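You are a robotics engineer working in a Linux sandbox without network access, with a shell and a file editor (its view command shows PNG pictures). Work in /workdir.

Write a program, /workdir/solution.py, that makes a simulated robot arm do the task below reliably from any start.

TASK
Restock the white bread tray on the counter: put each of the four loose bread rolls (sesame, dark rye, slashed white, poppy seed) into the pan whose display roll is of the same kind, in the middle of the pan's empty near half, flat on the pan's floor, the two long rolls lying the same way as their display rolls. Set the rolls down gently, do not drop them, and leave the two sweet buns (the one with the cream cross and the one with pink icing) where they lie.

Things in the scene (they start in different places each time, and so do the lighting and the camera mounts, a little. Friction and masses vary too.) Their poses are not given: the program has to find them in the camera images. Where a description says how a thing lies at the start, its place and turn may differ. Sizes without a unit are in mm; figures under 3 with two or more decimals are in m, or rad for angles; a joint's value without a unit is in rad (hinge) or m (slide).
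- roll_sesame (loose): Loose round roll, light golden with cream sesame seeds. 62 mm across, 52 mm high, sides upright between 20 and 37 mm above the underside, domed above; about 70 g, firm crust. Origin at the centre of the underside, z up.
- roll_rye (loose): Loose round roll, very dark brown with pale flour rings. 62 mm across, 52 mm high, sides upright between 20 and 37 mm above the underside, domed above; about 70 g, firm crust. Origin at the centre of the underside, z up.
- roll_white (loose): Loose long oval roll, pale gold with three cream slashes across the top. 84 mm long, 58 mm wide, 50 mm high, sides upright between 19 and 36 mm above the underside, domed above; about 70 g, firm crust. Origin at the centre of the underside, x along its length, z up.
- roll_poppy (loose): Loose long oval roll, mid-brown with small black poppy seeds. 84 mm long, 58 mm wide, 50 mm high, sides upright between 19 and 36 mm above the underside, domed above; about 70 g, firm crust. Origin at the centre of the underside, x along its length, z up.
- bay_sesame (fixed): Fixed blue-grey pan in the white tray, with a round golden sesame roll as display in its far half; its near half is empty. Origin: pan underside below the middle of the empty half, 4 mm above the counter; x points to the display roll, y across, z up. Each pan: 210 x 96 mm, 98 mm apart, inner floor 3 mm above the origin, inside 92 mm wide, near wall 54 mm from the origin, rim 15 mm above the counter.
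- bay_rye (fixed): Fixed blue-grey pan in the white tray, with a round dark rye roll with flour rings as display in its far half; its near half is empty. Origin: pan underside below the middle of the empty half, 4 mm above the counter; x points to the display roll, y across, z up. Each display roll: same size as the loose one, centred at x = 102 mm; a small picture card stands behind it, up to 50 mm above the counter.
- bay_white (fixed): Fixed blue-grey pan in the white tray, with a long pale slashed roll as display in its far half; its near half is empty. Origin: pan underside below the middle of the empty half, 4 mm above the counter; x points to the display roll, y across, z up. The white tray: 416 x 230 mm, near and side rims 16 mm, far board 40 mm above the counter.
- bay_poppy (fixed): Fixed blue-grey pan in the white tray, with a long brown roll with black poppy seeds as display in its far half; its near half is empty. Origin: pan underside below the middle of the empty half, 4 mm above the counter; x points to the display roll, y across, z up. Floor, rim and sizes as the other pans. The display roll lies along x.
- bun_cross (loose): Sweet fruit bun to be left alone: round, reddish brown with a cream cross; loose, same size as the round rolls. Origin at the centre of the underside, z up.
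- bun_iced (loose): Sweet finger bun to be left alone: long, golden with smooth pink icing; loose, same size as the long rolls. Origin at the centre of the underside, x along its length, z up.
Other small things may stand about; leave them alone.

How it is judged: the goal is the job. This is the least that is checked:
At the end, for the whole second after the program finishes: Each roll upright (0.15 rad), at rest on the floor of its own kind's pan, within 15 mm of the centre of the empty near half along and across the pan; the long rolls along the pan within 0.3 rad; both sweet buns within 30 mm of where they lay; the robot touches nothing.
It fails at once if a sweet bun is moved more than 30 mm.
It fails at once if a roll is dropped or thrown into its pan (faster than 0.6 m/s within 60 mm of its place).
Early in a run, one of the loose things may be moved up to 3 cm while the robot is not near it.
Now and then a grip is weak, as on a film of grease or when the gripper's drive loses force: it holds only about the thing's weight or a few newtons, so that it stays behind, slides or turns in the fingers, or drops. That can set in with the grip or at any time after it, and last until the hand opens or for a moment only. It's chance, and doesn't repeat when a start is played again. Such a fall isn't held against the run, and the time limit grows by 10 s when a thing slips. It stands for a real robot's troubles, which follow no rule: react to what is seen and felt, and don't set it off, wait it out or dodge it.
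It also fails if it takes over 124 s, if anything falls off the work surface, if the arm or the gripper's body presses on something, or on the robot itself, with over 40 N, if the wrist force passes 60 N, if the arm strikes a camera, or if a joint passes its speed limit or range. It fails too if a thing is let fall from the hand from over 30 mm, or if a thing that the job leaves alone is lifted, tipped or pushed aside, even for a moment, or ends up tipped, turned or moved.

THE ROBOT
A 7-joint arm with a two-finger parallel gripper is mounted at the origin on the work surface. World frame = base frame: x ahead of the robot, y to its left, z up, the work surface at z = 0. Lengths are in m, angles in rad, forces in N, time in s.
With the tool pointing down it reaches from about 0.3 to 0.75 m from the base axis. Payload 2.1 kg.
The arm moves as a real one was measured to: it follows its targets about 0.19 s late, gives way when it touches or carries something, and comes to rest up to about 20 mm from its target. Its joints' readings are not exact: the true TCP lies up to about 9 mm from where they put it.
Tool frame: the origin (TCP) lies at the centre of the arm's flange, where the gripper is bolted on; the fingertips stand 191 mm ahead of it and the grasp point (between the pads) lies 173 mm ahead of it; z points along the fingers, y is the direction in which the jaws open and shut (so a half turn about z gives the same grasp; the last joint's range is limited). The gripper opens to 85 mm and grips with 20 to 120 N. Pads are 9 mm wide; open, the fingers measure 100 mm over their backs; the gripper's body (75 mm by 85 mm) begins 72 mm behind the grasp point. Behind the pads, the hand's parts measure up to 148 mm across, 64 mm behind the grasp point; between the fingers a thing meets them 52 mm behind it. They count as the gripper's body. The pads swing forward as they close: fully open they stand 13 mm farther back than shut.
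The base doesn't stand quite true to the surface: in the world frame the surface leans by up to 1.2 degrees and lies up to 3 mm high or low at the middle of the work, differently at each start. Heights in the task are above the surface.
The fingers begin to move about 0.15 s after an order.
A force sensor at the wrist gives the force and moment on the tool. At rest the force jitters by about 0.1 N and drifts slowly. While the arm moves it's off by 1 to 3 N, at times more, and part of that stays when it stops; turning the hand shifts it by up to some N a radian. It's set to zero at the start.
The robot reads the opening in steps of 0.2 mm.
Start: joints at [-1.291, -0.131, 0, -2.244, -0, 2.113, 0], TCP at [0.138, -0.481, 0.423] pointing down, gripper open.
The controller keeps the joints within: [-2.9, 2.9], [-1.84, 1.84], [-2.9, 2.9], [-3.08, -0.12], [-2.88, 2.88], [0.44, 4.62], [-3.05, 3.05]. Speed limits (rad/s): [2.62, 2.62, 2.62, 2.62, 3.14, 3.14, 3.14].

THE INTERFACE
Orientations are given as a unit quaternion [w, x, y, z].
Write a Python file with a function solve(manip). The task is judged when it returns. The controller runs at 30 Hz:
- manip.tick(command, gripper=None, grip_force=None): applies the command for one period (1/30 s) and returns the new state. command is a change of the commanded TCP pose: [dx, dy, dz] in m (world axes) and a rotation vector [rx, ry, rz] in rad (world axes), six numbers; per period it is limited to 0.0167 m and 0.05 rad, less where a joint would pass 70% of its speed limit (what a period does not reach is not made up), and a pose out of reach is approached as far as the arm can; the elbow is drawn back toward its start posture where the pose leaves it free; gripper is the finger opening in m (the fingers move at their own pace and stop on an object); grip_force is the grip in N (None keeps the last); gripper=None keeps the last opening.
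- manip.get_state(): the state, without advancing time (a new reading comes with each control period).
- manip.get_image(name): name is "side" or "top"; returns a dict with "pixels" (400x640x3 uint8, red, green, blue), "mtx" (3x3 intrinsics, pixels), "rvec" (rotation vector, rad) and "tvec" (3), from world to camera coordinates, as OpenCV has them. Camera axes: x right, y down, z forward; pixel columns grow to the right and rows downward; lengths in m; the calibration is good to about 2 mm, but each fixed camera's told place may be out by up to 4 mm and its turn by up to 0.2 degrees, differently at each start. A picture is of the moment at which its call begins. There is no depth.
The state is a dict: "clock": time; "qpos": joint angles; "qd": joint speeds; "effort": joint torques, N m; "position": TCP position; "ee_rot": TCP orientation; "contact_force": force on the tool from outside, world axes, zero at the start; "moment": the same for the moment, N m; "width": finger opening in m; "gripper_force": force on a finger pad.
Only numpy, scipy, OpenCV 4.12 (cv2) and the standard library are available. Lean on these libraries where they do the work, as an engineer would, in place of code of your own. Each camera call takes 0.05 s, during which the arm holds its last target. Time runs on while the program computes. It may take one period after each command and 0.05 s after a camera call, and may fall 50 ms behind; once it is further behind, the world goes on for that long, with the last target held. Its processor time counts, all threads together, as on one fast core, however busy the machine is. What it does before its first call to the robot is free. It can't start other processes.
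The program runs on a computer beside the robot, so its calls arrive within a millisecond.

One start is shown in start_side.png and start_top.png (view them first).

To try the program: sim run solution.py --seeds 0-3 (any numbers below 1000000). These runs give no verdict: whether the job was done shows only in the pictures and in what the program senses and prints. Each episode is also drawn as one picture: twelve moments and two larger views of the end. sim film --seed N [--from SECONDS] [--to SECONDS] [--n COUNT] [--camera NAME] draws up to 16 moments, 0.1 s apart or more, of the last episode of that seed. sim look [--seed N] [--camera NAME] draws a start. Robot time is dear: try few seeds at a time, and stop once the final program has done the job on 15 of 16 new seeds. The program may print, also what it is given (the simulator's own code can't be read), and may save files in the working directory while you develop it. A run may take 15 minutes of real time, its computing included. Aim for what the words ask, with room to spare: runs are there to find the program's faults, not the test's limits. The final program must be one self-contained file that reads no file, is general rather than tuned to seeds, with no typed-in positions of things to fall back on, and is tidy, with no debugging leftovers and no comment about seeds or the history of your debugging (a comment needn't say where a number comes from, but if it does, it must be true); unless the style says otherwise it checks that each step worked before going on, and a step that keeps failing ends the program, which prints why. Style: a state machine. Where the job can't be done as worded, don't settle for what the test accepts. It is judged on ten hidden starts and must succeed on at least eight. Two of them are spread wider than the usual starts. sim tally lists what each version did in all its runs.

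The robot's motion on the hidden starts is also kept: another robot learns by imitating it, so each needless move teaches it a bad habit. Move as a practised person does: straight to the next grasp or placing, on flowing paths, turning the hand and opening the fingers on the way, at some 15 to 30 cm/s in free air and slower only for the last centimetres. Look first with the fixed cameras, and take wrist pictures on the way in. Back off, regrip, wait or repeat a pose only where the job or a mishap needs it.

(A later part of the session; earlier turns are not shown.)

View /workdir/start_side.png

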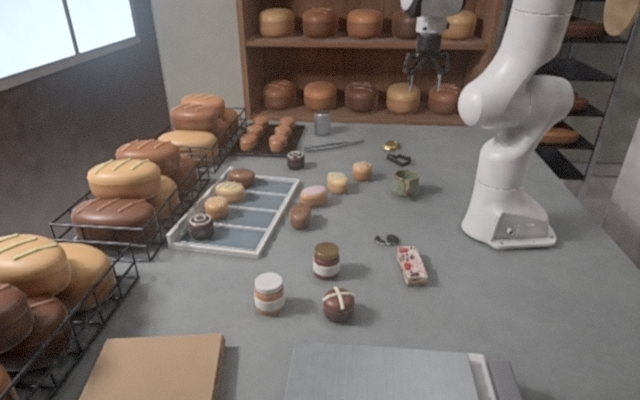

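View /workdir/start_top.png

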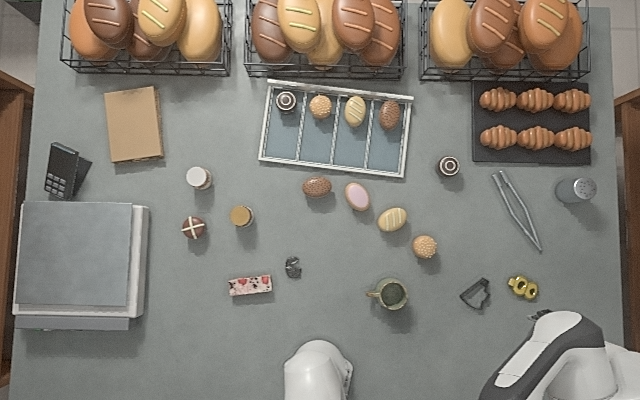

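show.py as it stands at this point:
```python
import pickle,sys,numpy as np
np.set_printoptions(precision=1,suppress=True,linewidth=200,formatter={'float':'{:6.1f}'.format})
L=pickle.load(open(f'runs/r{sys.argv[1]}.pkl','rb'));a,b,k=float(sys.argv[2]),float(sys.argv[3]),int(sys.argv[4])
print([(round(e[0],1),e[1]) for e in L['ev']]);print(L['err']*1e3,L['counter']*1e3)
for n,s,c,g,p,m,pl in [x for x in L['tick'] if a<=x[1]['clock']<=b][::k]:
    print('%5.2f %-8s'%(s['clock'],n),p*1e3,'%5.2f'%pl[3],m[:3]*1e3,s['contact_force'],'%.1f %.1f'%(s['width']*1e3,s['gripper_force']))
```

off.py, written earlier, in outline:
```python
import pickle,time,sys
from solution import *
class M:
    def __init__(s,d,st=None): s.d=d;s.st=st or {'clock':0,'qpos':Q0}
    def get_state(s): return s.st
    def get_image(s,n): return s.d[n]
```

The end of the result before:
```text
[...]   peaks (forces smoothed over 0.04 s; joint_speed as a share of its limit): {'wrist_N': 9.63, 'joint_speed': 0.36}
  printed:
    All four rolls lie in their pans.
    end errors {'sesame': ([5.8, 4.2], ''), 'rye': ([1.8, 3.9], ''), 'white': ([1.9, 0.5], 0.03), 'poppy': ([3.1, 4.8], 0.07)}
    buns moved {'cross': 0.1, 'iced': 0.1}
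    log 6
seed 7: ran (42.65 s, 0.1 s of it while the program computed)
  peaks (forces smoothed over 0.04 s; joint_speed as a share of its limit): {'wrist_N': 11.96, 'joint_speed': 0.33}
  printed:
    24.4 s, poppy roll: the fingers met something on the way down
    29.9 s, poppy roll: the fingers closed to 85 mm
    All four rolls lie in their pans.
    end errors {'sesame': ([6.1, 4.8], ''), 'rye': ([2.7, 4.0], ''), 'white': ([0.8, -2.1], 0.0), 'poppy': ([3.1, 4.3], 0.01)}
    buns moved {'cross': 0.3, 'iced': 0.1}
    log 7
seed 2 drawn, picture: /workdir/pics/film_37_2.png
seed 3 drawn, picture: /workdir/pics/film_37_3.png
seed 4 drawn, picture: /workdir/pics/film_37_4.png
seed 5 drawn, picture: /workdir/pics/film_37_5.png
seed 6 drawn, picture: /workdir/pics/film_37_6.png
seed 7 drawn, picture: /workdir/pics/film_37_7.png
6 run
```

```bash
cd /workdir; python3 ana.py 0 1 2 3 4 5 6 7; python3 show.py 7 23.3 24.8 1;python3 show.py 7 28.3 30.3 1
```

```bash
cd /workdir; sim film --seed 7 --from 23.5 --to 34 --n 12
```

```text
0 MOVED sesame [ -8.8 -19. ] seen 4.8667
0 poppy  descmiss 10.2 grasp [-2.4  0.9] z 25.6 w 53.9 place [2.5 1. ] dz -0.5 roll-hand [4.  5.1] yaws -0.08 0.11
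0 rye    descmiss 1.6 grasp [1.5 1.7] z 27.1 w 59.6 place [2.3 0.3] dz -0.1 roll-hand [-0.1  4.8] yaws 0.11 0.11
0 white  descmiss 4.4 grasp [1.3 0.1] z 28.6 w 55.0 place [1.5 0.2] dz 0.5 roll-hand [1.6 3.6] yaws -0.86 0.11
1 MOVED iced [ 9.8 12.4] seen 1.425
1 rye    descmiss 4.6 grasp [1.1 0.5] z 26.6 w 59.8 place [ 2.5 -1.9] dz -2.0 roll-hand [-1.  -1.4] yaws -1.19 -1.19
1 white  descmiss 4.2 grasp [0.5 0.8] z 28.4 w 55.1 place [0.6 0.3] dz 0.3 roll-hand [2.7 2.6] yaws 0.68 -0.12
1 poppy  descmiss 4.1 grasp [0.6 0.8] z 27.4 w 54.8 place [ 2.8 -0.4] dz 2.9 roll-hand [4.2 2.9] yaws -0.42 -0.12
2 sesame descmiss 3.2 grasp [1.8 0.7] z 27.8 w 59.6 place [ 1.5 -2.6] dz 2.2 roll-hand [0.5 0.4] yaws -0.89 -0.89
2 white  descmiss 5.4 grasp [1.6 1.4] z 27.8 w 55.0 place [-0.4  2.2] dz 0.1 roll-hand [0.6 3.4] yaws -0.39 0.02
2 poppy  descmiss 4.1 grasp [0.6 0.2] z 29.5 w 55.0 place [2.3 0.8] dz -4.1 roll-hand [3.2 3.6] yaws -0.75 0.02
3 MOVED sesame [-8.7 16.3] seen 4.7917
3 white  descmiss 2.5 grasp [-0.7 -0.1] z 28.9 w 55.1 place [ 1.4 -3.5] dz -1.1 roll-hand [0.9 3.2] yaws -1.82 -0.10
3 sesame descmiss 5.9 grasp [ 0.5 -0.2] z 29.8 w 59.0 place [2.2 0.4] dz -2.1 roll-hand [3.6 3.2] yaws -0.10 -0.10
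3 poppy  descmiss 4.9 grasp [1.3 0.6] z 28.9 w 54.8 place [ 1.7 -1.3] dz 0.0 roll-hand [-2.6  3.7] yaws 1.18 -0.10
4 MOVED rye [ 19. -14.] seen 3.1833
4 white  descmiss 2.9 grasp [-0.5 -0.2] z 28.6 w 55.0 place [ 0.7 -2.7] dz -4.3 roll-hand [-2.1  3. ] yaws 0.67 -0.05
4 sesame descmiss 6.7 grasp [1.4 1.5] z 28.0 w 59.2 place [1.1 1.6] dz 1.8 roll-hand [1.9 2.2] yaws -0.05 -0.05
4 poppy  descmiss 1.2 grasp [ 0.9 -1.3] z 29.2 w 54.8 place [ 1.  -2.7] dz -0.7 roll-hand [-3.9  4.2] yaws 1.10 -0.05
5 MOVED white [ 9.4 27.1] seen 1.9083
5 white  descmiss 3.6 grasp [1.5 0.3] z 29.1 w 55.1 place [ 0.7 -2.7] dz -1.4 roll-hand [-4.8  3.9] yaws 0.70 -0.10
5 rye    descmiss 5.1 grasp [1.2 0.7] z 29.3 w 59.5 place [2.5 1. ] dz -0.5 roll-hand [1.7 2.4] yaws -0.20 -0.20
6 MOVED sesame [-17.7  -9.1] seen 4.45
6 white  descmiss 4.7 grasp [ 0.3 -0.9] z 28.7 w 55.1 place [ 2.7 -2.3] dz -1.5 roll-hand [-0.7  2.8] yaws -0.77 -0.03
6 sesame descmiss 5.4 grasp [0.9 0.4] z 30.1 w 59.5 place [2.6 0.9] dz -4.0 roll-hand [3.7 3.1] yaws -0.03 -0.03
6 rye    descmiss 5.1 grasp [ 1.9 -0.9] z 29.0 w 59.5 place [ 2.  -0.1] dz -2.0 roll-hand [-0.   3.9] yaws 0.57 0.57
7 MOVED poppy [22.8  8. ] seen 2.9833
7 white  descmiss 3.9 grasp [-1.5 -0.3] z 29.0 w 55.0 place [ 0.7 -3.6] dz -0.0 roll-hand [-0.4  1.3] yaws 0.11 -0.06
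7 rye    descmiss 7.0 grasp [1.  1.7] z 28.1 w 59.3 place [1.4 1.3] dz -0.5 roll-hand [1.6 2.6] yaws -0.06 -0.06
7 sesame descmiss 3.2 grasp [ 0.7 -0.2] z 29.7 w 59.3 place [2.6 1.3] dz -3.1 roll-hand [3.8 3.1] yaws -0.06 -0.06
hand radial,lateral; vision x,y [-0.9  3.9  0.4 -1. ] res [0.8 1.3] [2.9 1.3]
[(0.0, 'survey'), (0.2, 'choose'), (0.2, 'approach'), (2.0, 'descend'), (3.0, 'grip'), (3.4, 'carry'), (5.6, 'set_down'), (6.4, 'release'), (6.7, 'choose'), (6.7, 'approach'), (8.7, 'descend'), (9.6, 'grip'), (10.0, 'carry'), (12.5, 'set_down'), (13.4, 'release'), (13.7, 'choose'), (13.7, 'approach'), (15.7, 'descend'), (16.7, 'grip'), (17.1, 'carry'), (19.9, 'set_down'), (20.8, 'release'), (21.1, 'choose'), (21.1, 'approach'), (23.3, 'descend'), (24.4, 'recover'), (27.1, 'choose'), (27.1, 'approach'), (28.5, 'descend'), (29.7, 'grip'), (29.9, 'recover'), (32.8, 'choose'), (32.8, 'approach'), (34.4, 'descend'), (35.3, 'grip'), (35.8, 'carry'), (37.8, 'set_down'), (38.8, 'release'), (39.1, 'choose'), (39.1, 'inspect')]
[   0.4    0.7   -0.8   -3.8    0.8    0.0    0.0   -1.2   -1.3   -3.1   -0.9    0.4    0.4] [   5.3   12.7   -1.9]
23.30 approach [ 427.6  116.2  107.9] -0.29 [   3.3   -3.7    0.1] [  -2.9    1.3   -0.9] 85.0 0.0
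23.33 approach [ 425.1  121.7  108.0] -0.30 [   3.2   -1.8   -0.0] [  -2.5    1.2   -1.5] 85.0 0.0
23.37 descend  [ 422.9  126.7  108.2] -0.30 [   2.9    0.3   -0.2] [  -1.8    1.7    0.4] 85.0 0.0
23.40 descend  [ 420.9  131.5  108.3] -0.30 [   2.5    1.8   -0.3] [  -2.3    1.3   -0.6] 85.0 0.0
23.43 descend  [ 419.3  136.1  108.4] -0.30 [   2.1    2.9   -0.4] [  -1.3    1.7    0.4] 85.0 0.0
23.47 descend  [ 417.8  140.7  108.5] -0.30 [   1.7    3.3   -0.5] [  -2.2    2.1   -0.9] 85.0 0.0
23.50 descend  [ 416.3  144.9  108.4] -0.30 [   1.8    3.3   -0.4] [  -1.7    1.9   -0.7] 85.0 0.0
23.53 descend  [ 415.0  148.6  108.4] -0.30 [   1.8    3.0   -0.4] [  -2.2    3.0   -0.1] 85.0 0.0
23.57 descend  [ 414.0  151.7  108.4] -0.30 [   1.9    2.6   -0.4] [  -2.2    2.5    0.9] 85.0 0.0
23.60 descend  [ 413.1  153.9  108.3] -0.30 [   2.1    2.3   -0.3] [  -2.1    2.4    0.5] 85.0 0.0
23.63 descend  [ 412.6  155.2  108.3] -0.30 [   2.0    2.4   -0.4] [  -2.1    2.0    0.5] 85.0 0.0
23.67 descend  [ 412.6  155.6  108.2] -0.30 [   1.7    2.9   -0.7] [  -1.7    0.9    1.0] 85.0 0.0
23.70 descend  [ 413.0  155.2  107.8] -0.30 [   1.2    3.6   -1.2] [  -1.9    1.3    0.7] 85.0 0.0
23.73 descend  [ 413.4  154.6  107.0] -0.30 [   0.8    4.4   -1.7] [  -1.7    1.5    0.9] 85.0 0.0
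23.77 descend  [ 413.8  153.9  105.7] -0.30 [   0.4    5.1   -2.4] [  -1.7    1.4    0.9] 85.0 0.0
23.80 descend  [ 413.9  153.4  104.0] -0.30 [   0.2    5.6   -2.9] [  -1.9    1.1    0.1] 85.0 0.0
23.83 descend  [ 414.0  153.1  101.7] -0.30 [   0.2    5.9   -3.4] [  -2.5    1.5    0.9] 85.0 0.0
23.87 descend  [ 413.8  152.9   99.0] -0.30 [   0.3    6.1   -3.6] [  -1.8    1.2    0.5] 85.0 0.0
23.90 descend  [ 413.6  152.9   95.9] -0.30 [   0.5    6.1   -3.5] [  -1.8    1.2   -0.2] 85.0 0.0
23.93 descend  [ 413.4  153.1   92.4] -0.30 [   0.8    5.9   -3.0] [  -2.3    1.0    0.3] 85.0 0.0
23.97 descend  [ 413.2  153.4   88.8] -0.30 [   0.9    5.6   -2.4] [  -1.4    1.3   -0.3] 85.0 0.0
24.00 descend  [ 413.1  153.6   85.2] -0.30 [   1.0    5.4   -1.8] [  -1.7    1.8   -0.5] 85.0 0.0
24.03 descend  [ 413.1  154.0   81.5] -0.30 [   1.1    5.1   -1.1] [  -1.9    0.4   -0.1] 85.0 0.0
24.07 descend  [ 413.0  154.2   77.9] -0.30 [   1.1    4.8   -0.5] [  -1.4    0.2   -0.5] 85.0 0.0
24.10 descend  [ 412.9  154.5   74.4] -0.30 [   1.3    4.5    0.0] [  -1.5    0.6   -0.2] 85.0 0.0
24.13 descend  [ 412.8  154.7   71.0] -0.30 [   1.4    4.3    0.4] [  -1.5    0.2   -0.4] 85.0 0.0
24.17 descend  [ 412.7  154.9   67.8] -0.30 [   1.4    4.1    0.6] [  -1.7    0.1    0.7] 85.0 0.0
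24.20 descend  [ 412.7  155.0   64.7] -0.30 [   1.5    4.0    0.7] [  -1.2    0.7    0.8] 85.0 0.0
24.23 descend  [ 412.7  155.2   61.8] -0.30 [   1.5    3.8    0.6] [  -1.5    0.7    0.4] 85.0 0.0
24.27 descend  [ 412.7  155.5   58.9] -0.30 [   1.4    3.6    0.5] [  -1.1    1.6    0.8] 85.0 0.0
24.30 descend  [ 412.7  155.7   56.1] -0.30 [   1.5    3.3    0.3] [  -1.0    1.1    1.5] 85.0 0.0
24.33 descend  [ 412.6  156.0   53.3] -0.30 [   1.5    3.0    0.1] [  -1.9    0.9    1.0] 85.0 0.0
24.37 descend  [ 412.5  156.3   50.4] -0.30 [   1.6    2.7   -0.0] [  -4.6   -2.2   13.2] 85.0 6.3
24.40 recover  [ 412.7  156.7   47.7] -0.30 [   1.4    2.3   -0.3] [  -4.8    0.0   11.7] 85.0 5.5
24.43 recover  [ 413.6  157.0   46.3] -0.30 [   0.5    2.0    6.5] [  -3.7    0.5    8.6] 85.0 3.4
24.47 recover  [ 414.7  157.5   45.5] -0.30 [  -0.6    1.5    7.2] [  -1.4    0.6    0.8] 85.0 0.0
24.50 recover  [ 415.6  158.1   45.1] -0.30 [  -1.4    0.9    7.7] [  -1.8    1.4   -1.2] 85.0 0.0
24.53 recover  [ 415.6  158.5   44.8] -0.30 [  -1.5    0.5    7.9] [  -2.1    0.5   -0.2] 85.0 0.0
24.57 recover  [ 415.2  158.7   45.1] -0.30 [  -1.0    0.3    7.6] [  -2.3    1.1   -0.5] 85.0 0.0
24.60 recover  [ 415.0  158.9   46.1] -0.30 [  -0.9    0.1    6.7] [  -2.3    0.9   -0.5] 85.0 0.0
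24.63 recover  [ 415.2  159.1   47.3] -0.30 [  -1.1   -0.1    5.5] [  -2.6    1.1    0.1] 85.0 0.0
24.67 recover  [ 415.7  159.5   48.6] -0.30 [  -1.6   -0.4    4.1] [  -2.2    0.8    0.4] 85.0 0.0
24.70 recover  [ 416.6  159.9   50.0] -0.30 [  -2.4   -0.9    2.7] [  -1.9    0.8    0.6] 85.0 0.0
24.73 recover  [ 417.4  160.4   51.2] -0.30 [  -3.3   -1.4    1.5] [  -1.6    1.1    0.4] 85.0 0.0
24.77 recover  [ 417.9  160.7   52.1] -0.30 [  -3.8   -1.7    0.7] [  -1.9    1.3    0.3] 85.0 0.0
24.80 recover  [ 418.0  161.0   52.5] -0.30 [  -3.8   -2.0    0.2] [  -1.8    1.2    0.3] 85.0 0.0
[(0.0, 'survey'), (0.2, 'choose'), (0.2, 'approach'), (2.0, 'descend'), (3.0, 'grip'), (3.4, 'carry'), (5.6, 'set_down'), (6.4, 'release'), (6.7, 'choose'), (6.7, 'approach'), (8.7, 'descend'), (9.6, 'grip'), (10.0, 'carry'), (12.5, 'set_down'), (13.4, 'release'), (13.7, 'choose'), (13.7, 'approach'), (15.7, 'descend'), (16.7, 'grip'), (17.1, 'carry'), (19.9, 'set_down'), (20.8, 'release'), (21.1, 'choose'), (21.1, 'approach'), (23.3, 'descend'), (24.4, 'recover'), (27.1, 'choose'), (27.1, 'approach'), (28.5, 'descend'), (29.7, 'grip'), (29.9, 'recover'), (32.8, 'choose'), (32.8, 'approach'), (34.4, 'descend'), (35.3, 'grip'), (35.8, 'carry'), (37.8, 'set_down'), (38.8, 'release'), (39.1, 'choose'), (39.1, 'inspect')]
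[   0.4    0.7   -0.8   -3.8    0.8    0.0    0.0   -1.2   -1.3   -3.1   -0.9    0.4    0.4] [   5.3   12.7   -1.9]
28.32 approach [ 336.4  202.3  132.6] -0.30 [  -1.0    0.4   -2.6] [  -1.0    1.7    0.6] 85.0 0.0
28.35 approach [ 344.1  197.5  132.4] -0.30 [  -1.2    1.0   -2.4] [  -0.8    1.1    0.5] 85.0 0.0
28.38 approach [ 351.3  192.9  131.9] -0.30 [  -0.8    1.4   -1.9] [  -1.5    1.2    0.3] 85.0 0.0
28.42 approach [ 358.2  188.6  131.4] -0.30 [  -0.1    1.5   -1.4] [  -2.1    1.4    0.0] 85.0 0.0
28.45 approach [ 364.9  184.8  130.7] -0.30 [   0.6    1.2   -0.7] [  -2.5    1.0   -0.3] 85.0 0.0
28.48 approach [ 371.5  181.3  129.9] -0.30 [   1.3    0.6   -0.0] [  -2.4    0.9    0.6] 85.0 0.0
28.52 approach [ 377.9  178.2  129.1] -0.30 [   1.6   -0.1    0.5] [  -2.0    1.8    0.2] 85.0 0.0
28.55 descend  [ 384.1  175.4  128.0] -0.30 [   1.8   -0.7    0.8] [  -2.7    1.1    0.5] 85.0 0.0
28.58 descend  [ 389.9  172.7  126.5] -0.30 [   1.8   -1.2    0.8] [  -2.3    2.6   -0.2] 85.0 0.0
28.62 descend  [ 395.1  170.1  124.8] -0.30 [   1.7   -1.5    0.5] [  -1.8    2.7   -0.5] 85.0 0.0
28.65 descend  [ 399.6  167.6  122.6] -0.30 [   1.6   -1.5    0.0] [  -2.0    1.3   -0.6] 85.0 0.0
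28.68 descend  [ 403.4  165.3  120.1] -0.30 [   1.5   -1.2   -0.3] [  -1.7    1.0   -1.2] 85.0 0.0
28.72 descend  [ 406.6  163.4  117.4] -0.30 [   1.3   -0.9   -0.6] [  -0.9    0.7   -0.5] 85.0 0.0
28.75 descend  [ 409.0  161.8  114.4] -0.30 [   1.2   -0.7   -0.4] [  -0.5    0.2    0.6] 85.0 0.0
28.78 descend  [ 410.8  160.8  111.3] -0.30 [   1.1   -0.6    0.3] [  -0.8    0.4    0.1] 85.0 0.0
28.82 descend  [ 412.0  160.3  108.2] -0.30 [   1.0   -0.7    1.6] [  -1.2    1.3   -0.4] 85.0 0.0
28.85 descend  [ 412.6  160.3  105.1] -0.30 [   1.1   -1.0    3.1] [  -2.0    1.8   -0.5] 85.0 0.0
28.88 descend  [ 412.9  160.4  102.3] -0.30 [   1.1   -1.4    4.5] [  -2.1    1.7   -0.3] 85.0 0.0
28.92 descend  [ 413.1  160.4   99.8] -0.30 [   1.0   -1.4    5.5] [  -1.4    1.2   -0.6] 85.0 0.0
28.95 descend  [ 413.2  160.4   97.6] -0.30 [   0.9   -1.4    5.8] [  -1.6    0.8   -0.3] 85.0 0.0
28.98 descend  [ 413.1  160.3   95.7] -0.30 [   1.0   -1.3    5.3] [  -2.2    0.3    0.1] 85.0 0.0
29.02 descend  [ 413.1  160.4   94.2] -0.30 [   1.0   -1.4    4.2] [  -2.0    1.2    0.2] 85.0 0.0
29.05 descend  [ 413.2  160.4   92.6] -0.30 [   0.9   -1.4    2.8] [  -1.8    1.2    0.9] 85.0 0.0
29.08 descend  [ 413.3  160.5   91.1] -0.30 [   0.8   -1.5    1.3] [  -1.4    1.6    1.5] 85.0 0.0
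29.12 descend  [ 413.5  160.6   89.3] -0.30 [   0.6   -1.6    0.1] [  -1.8    1.8    1.0] 85.0 0.0
29.15 descend  [ 413.6  160.6   87.1] -0.30 [   0.5   -1.6   -0.7] [  -1.9    1.2    0.4] 85.0 0.0
29.18 descend  [ 413.6  160.7   84.5] -0.30 [   0.5   -1.7   -1.1] [  -1.7    1.0    0.7] 85.0 0.0
29.22 descend  [ 413.6  160.6   81.5] -0.30 [   0.5   -1.6   -1.1] [  -2.0    1.6    0.6] 85.0 0.0
29.25 descend  [ 413.2  160.4   78.2] -0.30 [   0.9   -1.4   -0.8] [  -1.5    1.0   -0.1] 85.0 0.0
29.28 descend  [ 412.8  160.2   74.7] -0.30 [   1.3   -1.2   -0.3] [  -2.0    1.4    0.1] 85.0 0.0
29.32 descend  [ 412.5  159.9   71.3] -0.30 [   1.6   -0.9    0.2] [  -2.2    1.3    0.5] 85.0 0.0
29.35 descend  [ 412.3  159.8   67.9] -0.30 [   1.8   -0.8    0.5] [  -1.6    1.3    0.3] 85.0 0.0
29.38 descend  [ 412.2  159.7   64.7] -0.30 [   1.9   -0.7    0.7] [  -1.4    1.2    0.7] 85.0 0.0
29.42 descend  [ 412.2  159.6   61.6] -0.30 [   1.9   -0.6    0.8] [  -1.5    1.8    0.7] 85.0 0.0
29.45 descend  [ 412.4  159.5   58.7] -0.30 [   1.7   -0.5    0.7] [  -1.7    2.2    0.9] 85.0 0.0
29.48 descend  [ 412.4  159.5   55.9] -0.30 [   1.7   -0.5    0.5] [  -1.4    1.8    1.1] 85.0 0.0
29.52 descend  [ 412.5  159.4   53.1] -0.30 [   1.6   -0.4    0.3] [  -1.0    1.7    0.8] 85.0 0.0
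29.55 descend  [ 412.6  159.3   50.3] -0.30 [   1.5   -0.3    0.1] [  -1.3    1.2   -0.1] 85.0 0.0
29.58 descend  [ 412.6  159.2   47.5] -0.30 [   1.5   -0.2   -0.1] [  -2.0    0.5    0.1] 85.0 0.0
29.62 descend  [ 412.6  159.1   44.7] -0.30 [   1.5   -0.1   -0.2] [  -1.9    0.4    1.6] 85.0 0.4
29.65 descend  [ 412.6  159.0   41.9] -0.30 [   1.5    0.0   -0.5] [  -2.7    0.3    0.2] 85.0 0.1
29.68 descend  [ 412.4  158.8   39.2] -0.30 [   1.7    0.2   -0.7] [  -2.5    1.2   -0.3] 85.0 0.0
29.72 descend  [ 412.2  158.5   36.6] -0.30 [   1.9    0.5   -0.9] [  -1.9    1.0   -0.4] 85.0 0.0
29.80 grip     [ 412.0  158.4   34.2] -0.30 [   2.1    0.6   -1.0] [  -3.0   -0.1    2.4] 85.0 1.3
29.83 grip     [ 412.2  158.1   29.5] -0.30 [   1.9    0.9   -0.3] [  -4.9   -1.2    6.9] 85.0 3.1
29.87 grip     [ 412.5  158.1   28.6] -0.30 [   1.6    0.9   -0.2] [  -3.8   -0.8    4.2] 85.0 2.2
29.90 grip     [ 412.7  158.1   28.4] -0.30 [   1.4    0.9   -0.4] [  -2.9   -0.4    2.7] 85.0 1.4
29.93 recover  [ 413.1  158.2   28.7] -0.30 [   1.0    0.8   -0.7] [  -1.8    1.3    0.0] 83.7 0.0
29.97 recover  [ 413.4  158.4   28.8] -0.30 [   0.7    0.6   -0.8] [  -1.8    1.4    0.0] 79.1 0.0
30.00 recover  [ 413.6  158.5   29.0] -0.30 [   0.5    0.6   -1.0] [  -1.5    1.2    0.1] 74.1 0.0
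30.03 recover  [ 413.7  158.5   29.0] -0.30 [   0.4    0.5   -1.0] [  -1.8    1.5   -0.0] 69.2 0.0
30.07 recover  [ 413.7  158.5   29.0] -0.30 [   0.4    0.5   -1.0] [  -2.0    1.0    0.2] 68.0 0.0
30.10 recover  [ 413.7  158.5   29.0] -0.30 [   0.4    0.5   -1.0] [  -2.2    1.5    0.2] 72.6 0.0
30.13 recover  [ 413.7  158.5   29.0] -0.30 [   0.4    0.5   -1.0] [  -2.0    1.3    0.1] 77.5 0.0
30.17 recover  [ 413.7  158.5   29.0] -0.30 [   0.4    0.5   -1.0] [  -2.1    1.3    0.5] 82.6 0.0
30.20 recover  [ 413.7  158.5   29.0] -0.30 [   0.4    0.5   -1.0] [  -2.1    0.8   -0.3] 84.7 0.3
30.23 recover  [ 413.7  158.5   29.0] -0.30 [   0.4    0.6   -1.0] [  -2.2    1.1    0.5] 85.0 0.4
30.27 recover  [ 413.7  158.4   28.9] -0.30 [   0.4    0.6   -0.9] [  -2.3    0.6    0.8] 85.0 0.4
30.30 recover  [ 413.7  158.4   28.9] -0.30 [   0.4    0.6   -0.9] [  -2.1    0.7    0.9] 85.0 0.4
```

```text
picture: /workdir/pics/part_0_7.png
```

View /workdir/pics/part_0_7.png

```bash
cd /workdir; python3 - <<'E'
from off import *
L=pickle.load(open('runs/r7.pkl','rb'));O=[]
for n,s,sh in L['img']:
    if n=='top' and (s['clock']<3.1 and s['clock']>1 or 26<s['clock']<27.5 or 32<s['clock']<33) :
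        v=View(M({n:sh},s),n,L['counter']);c=v.project(np.array([.414,.17,.03]));Mx=np.array([[4,0,190-4*c[0]],[0,4,190-4*c[1]]])
        a=cv2.warpAffine(sh['pixels'][:,:,::-1],Mx,(380,380),flags=cv2.INTER_CUBIC)
        for b in find_breads(v):
            px=v.project(bread_mesh(b.size,*b.xy,b.yaw));cv2.polylines(a,[cv2.convexHull(((px@Mx[:,:2].T+Mx[:,2])*16).astype('i4'))],True,(0,255,0),1,cv2.LINE_AA,4)
            if b.kind=='poppy' and b.xy[0]<.5:print(s['clock'],b.xy*1e3,b.yaw,b.doubt)
        O.append(a)
cv2.imwrite('a.png',np.hstack(O[-5:]))
E
```

View /workdir/a.png

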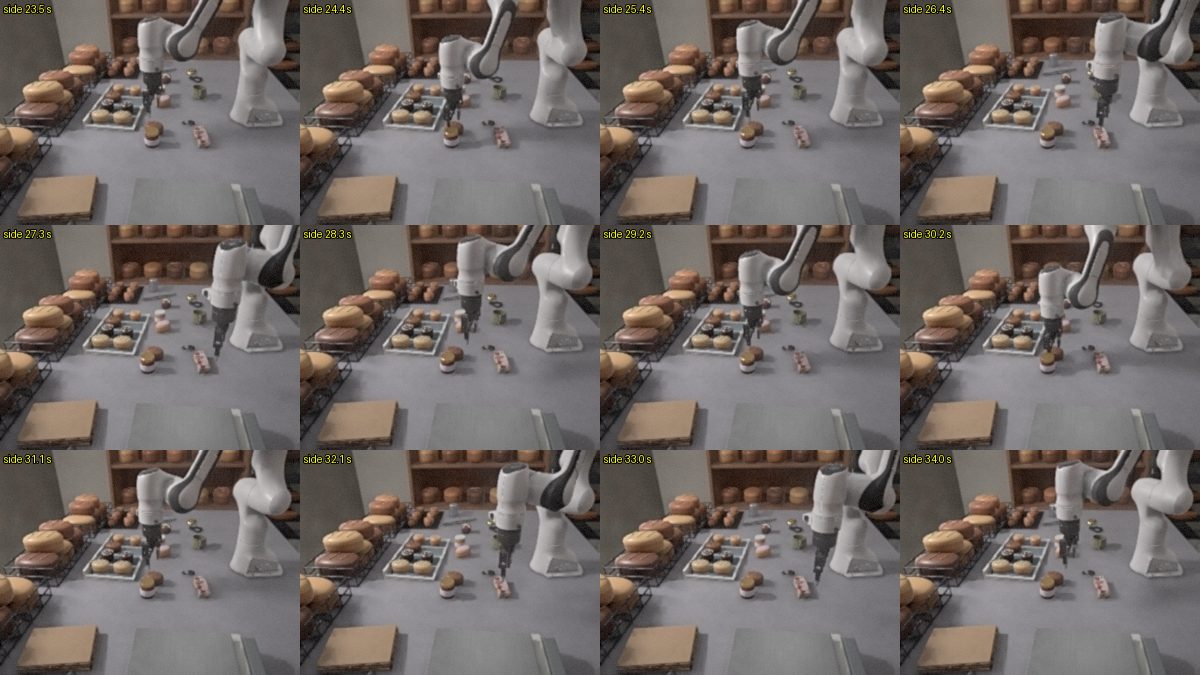

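```text
1.4333 [391.1 151. ] 2.8432157772369906 1.892372075375487
2.9833 [414.1 159. ] 2.8462557428318562 1.9314502364335688
26.9333 [414.1 159. ] 2.8430442961139946 1.8494030573328948
27.4167 [414. 159.] 2.8501894974899327 1.885918130148014
32.6 [414.1 159. ] 2.8423792384715365 1.922844962236134
```

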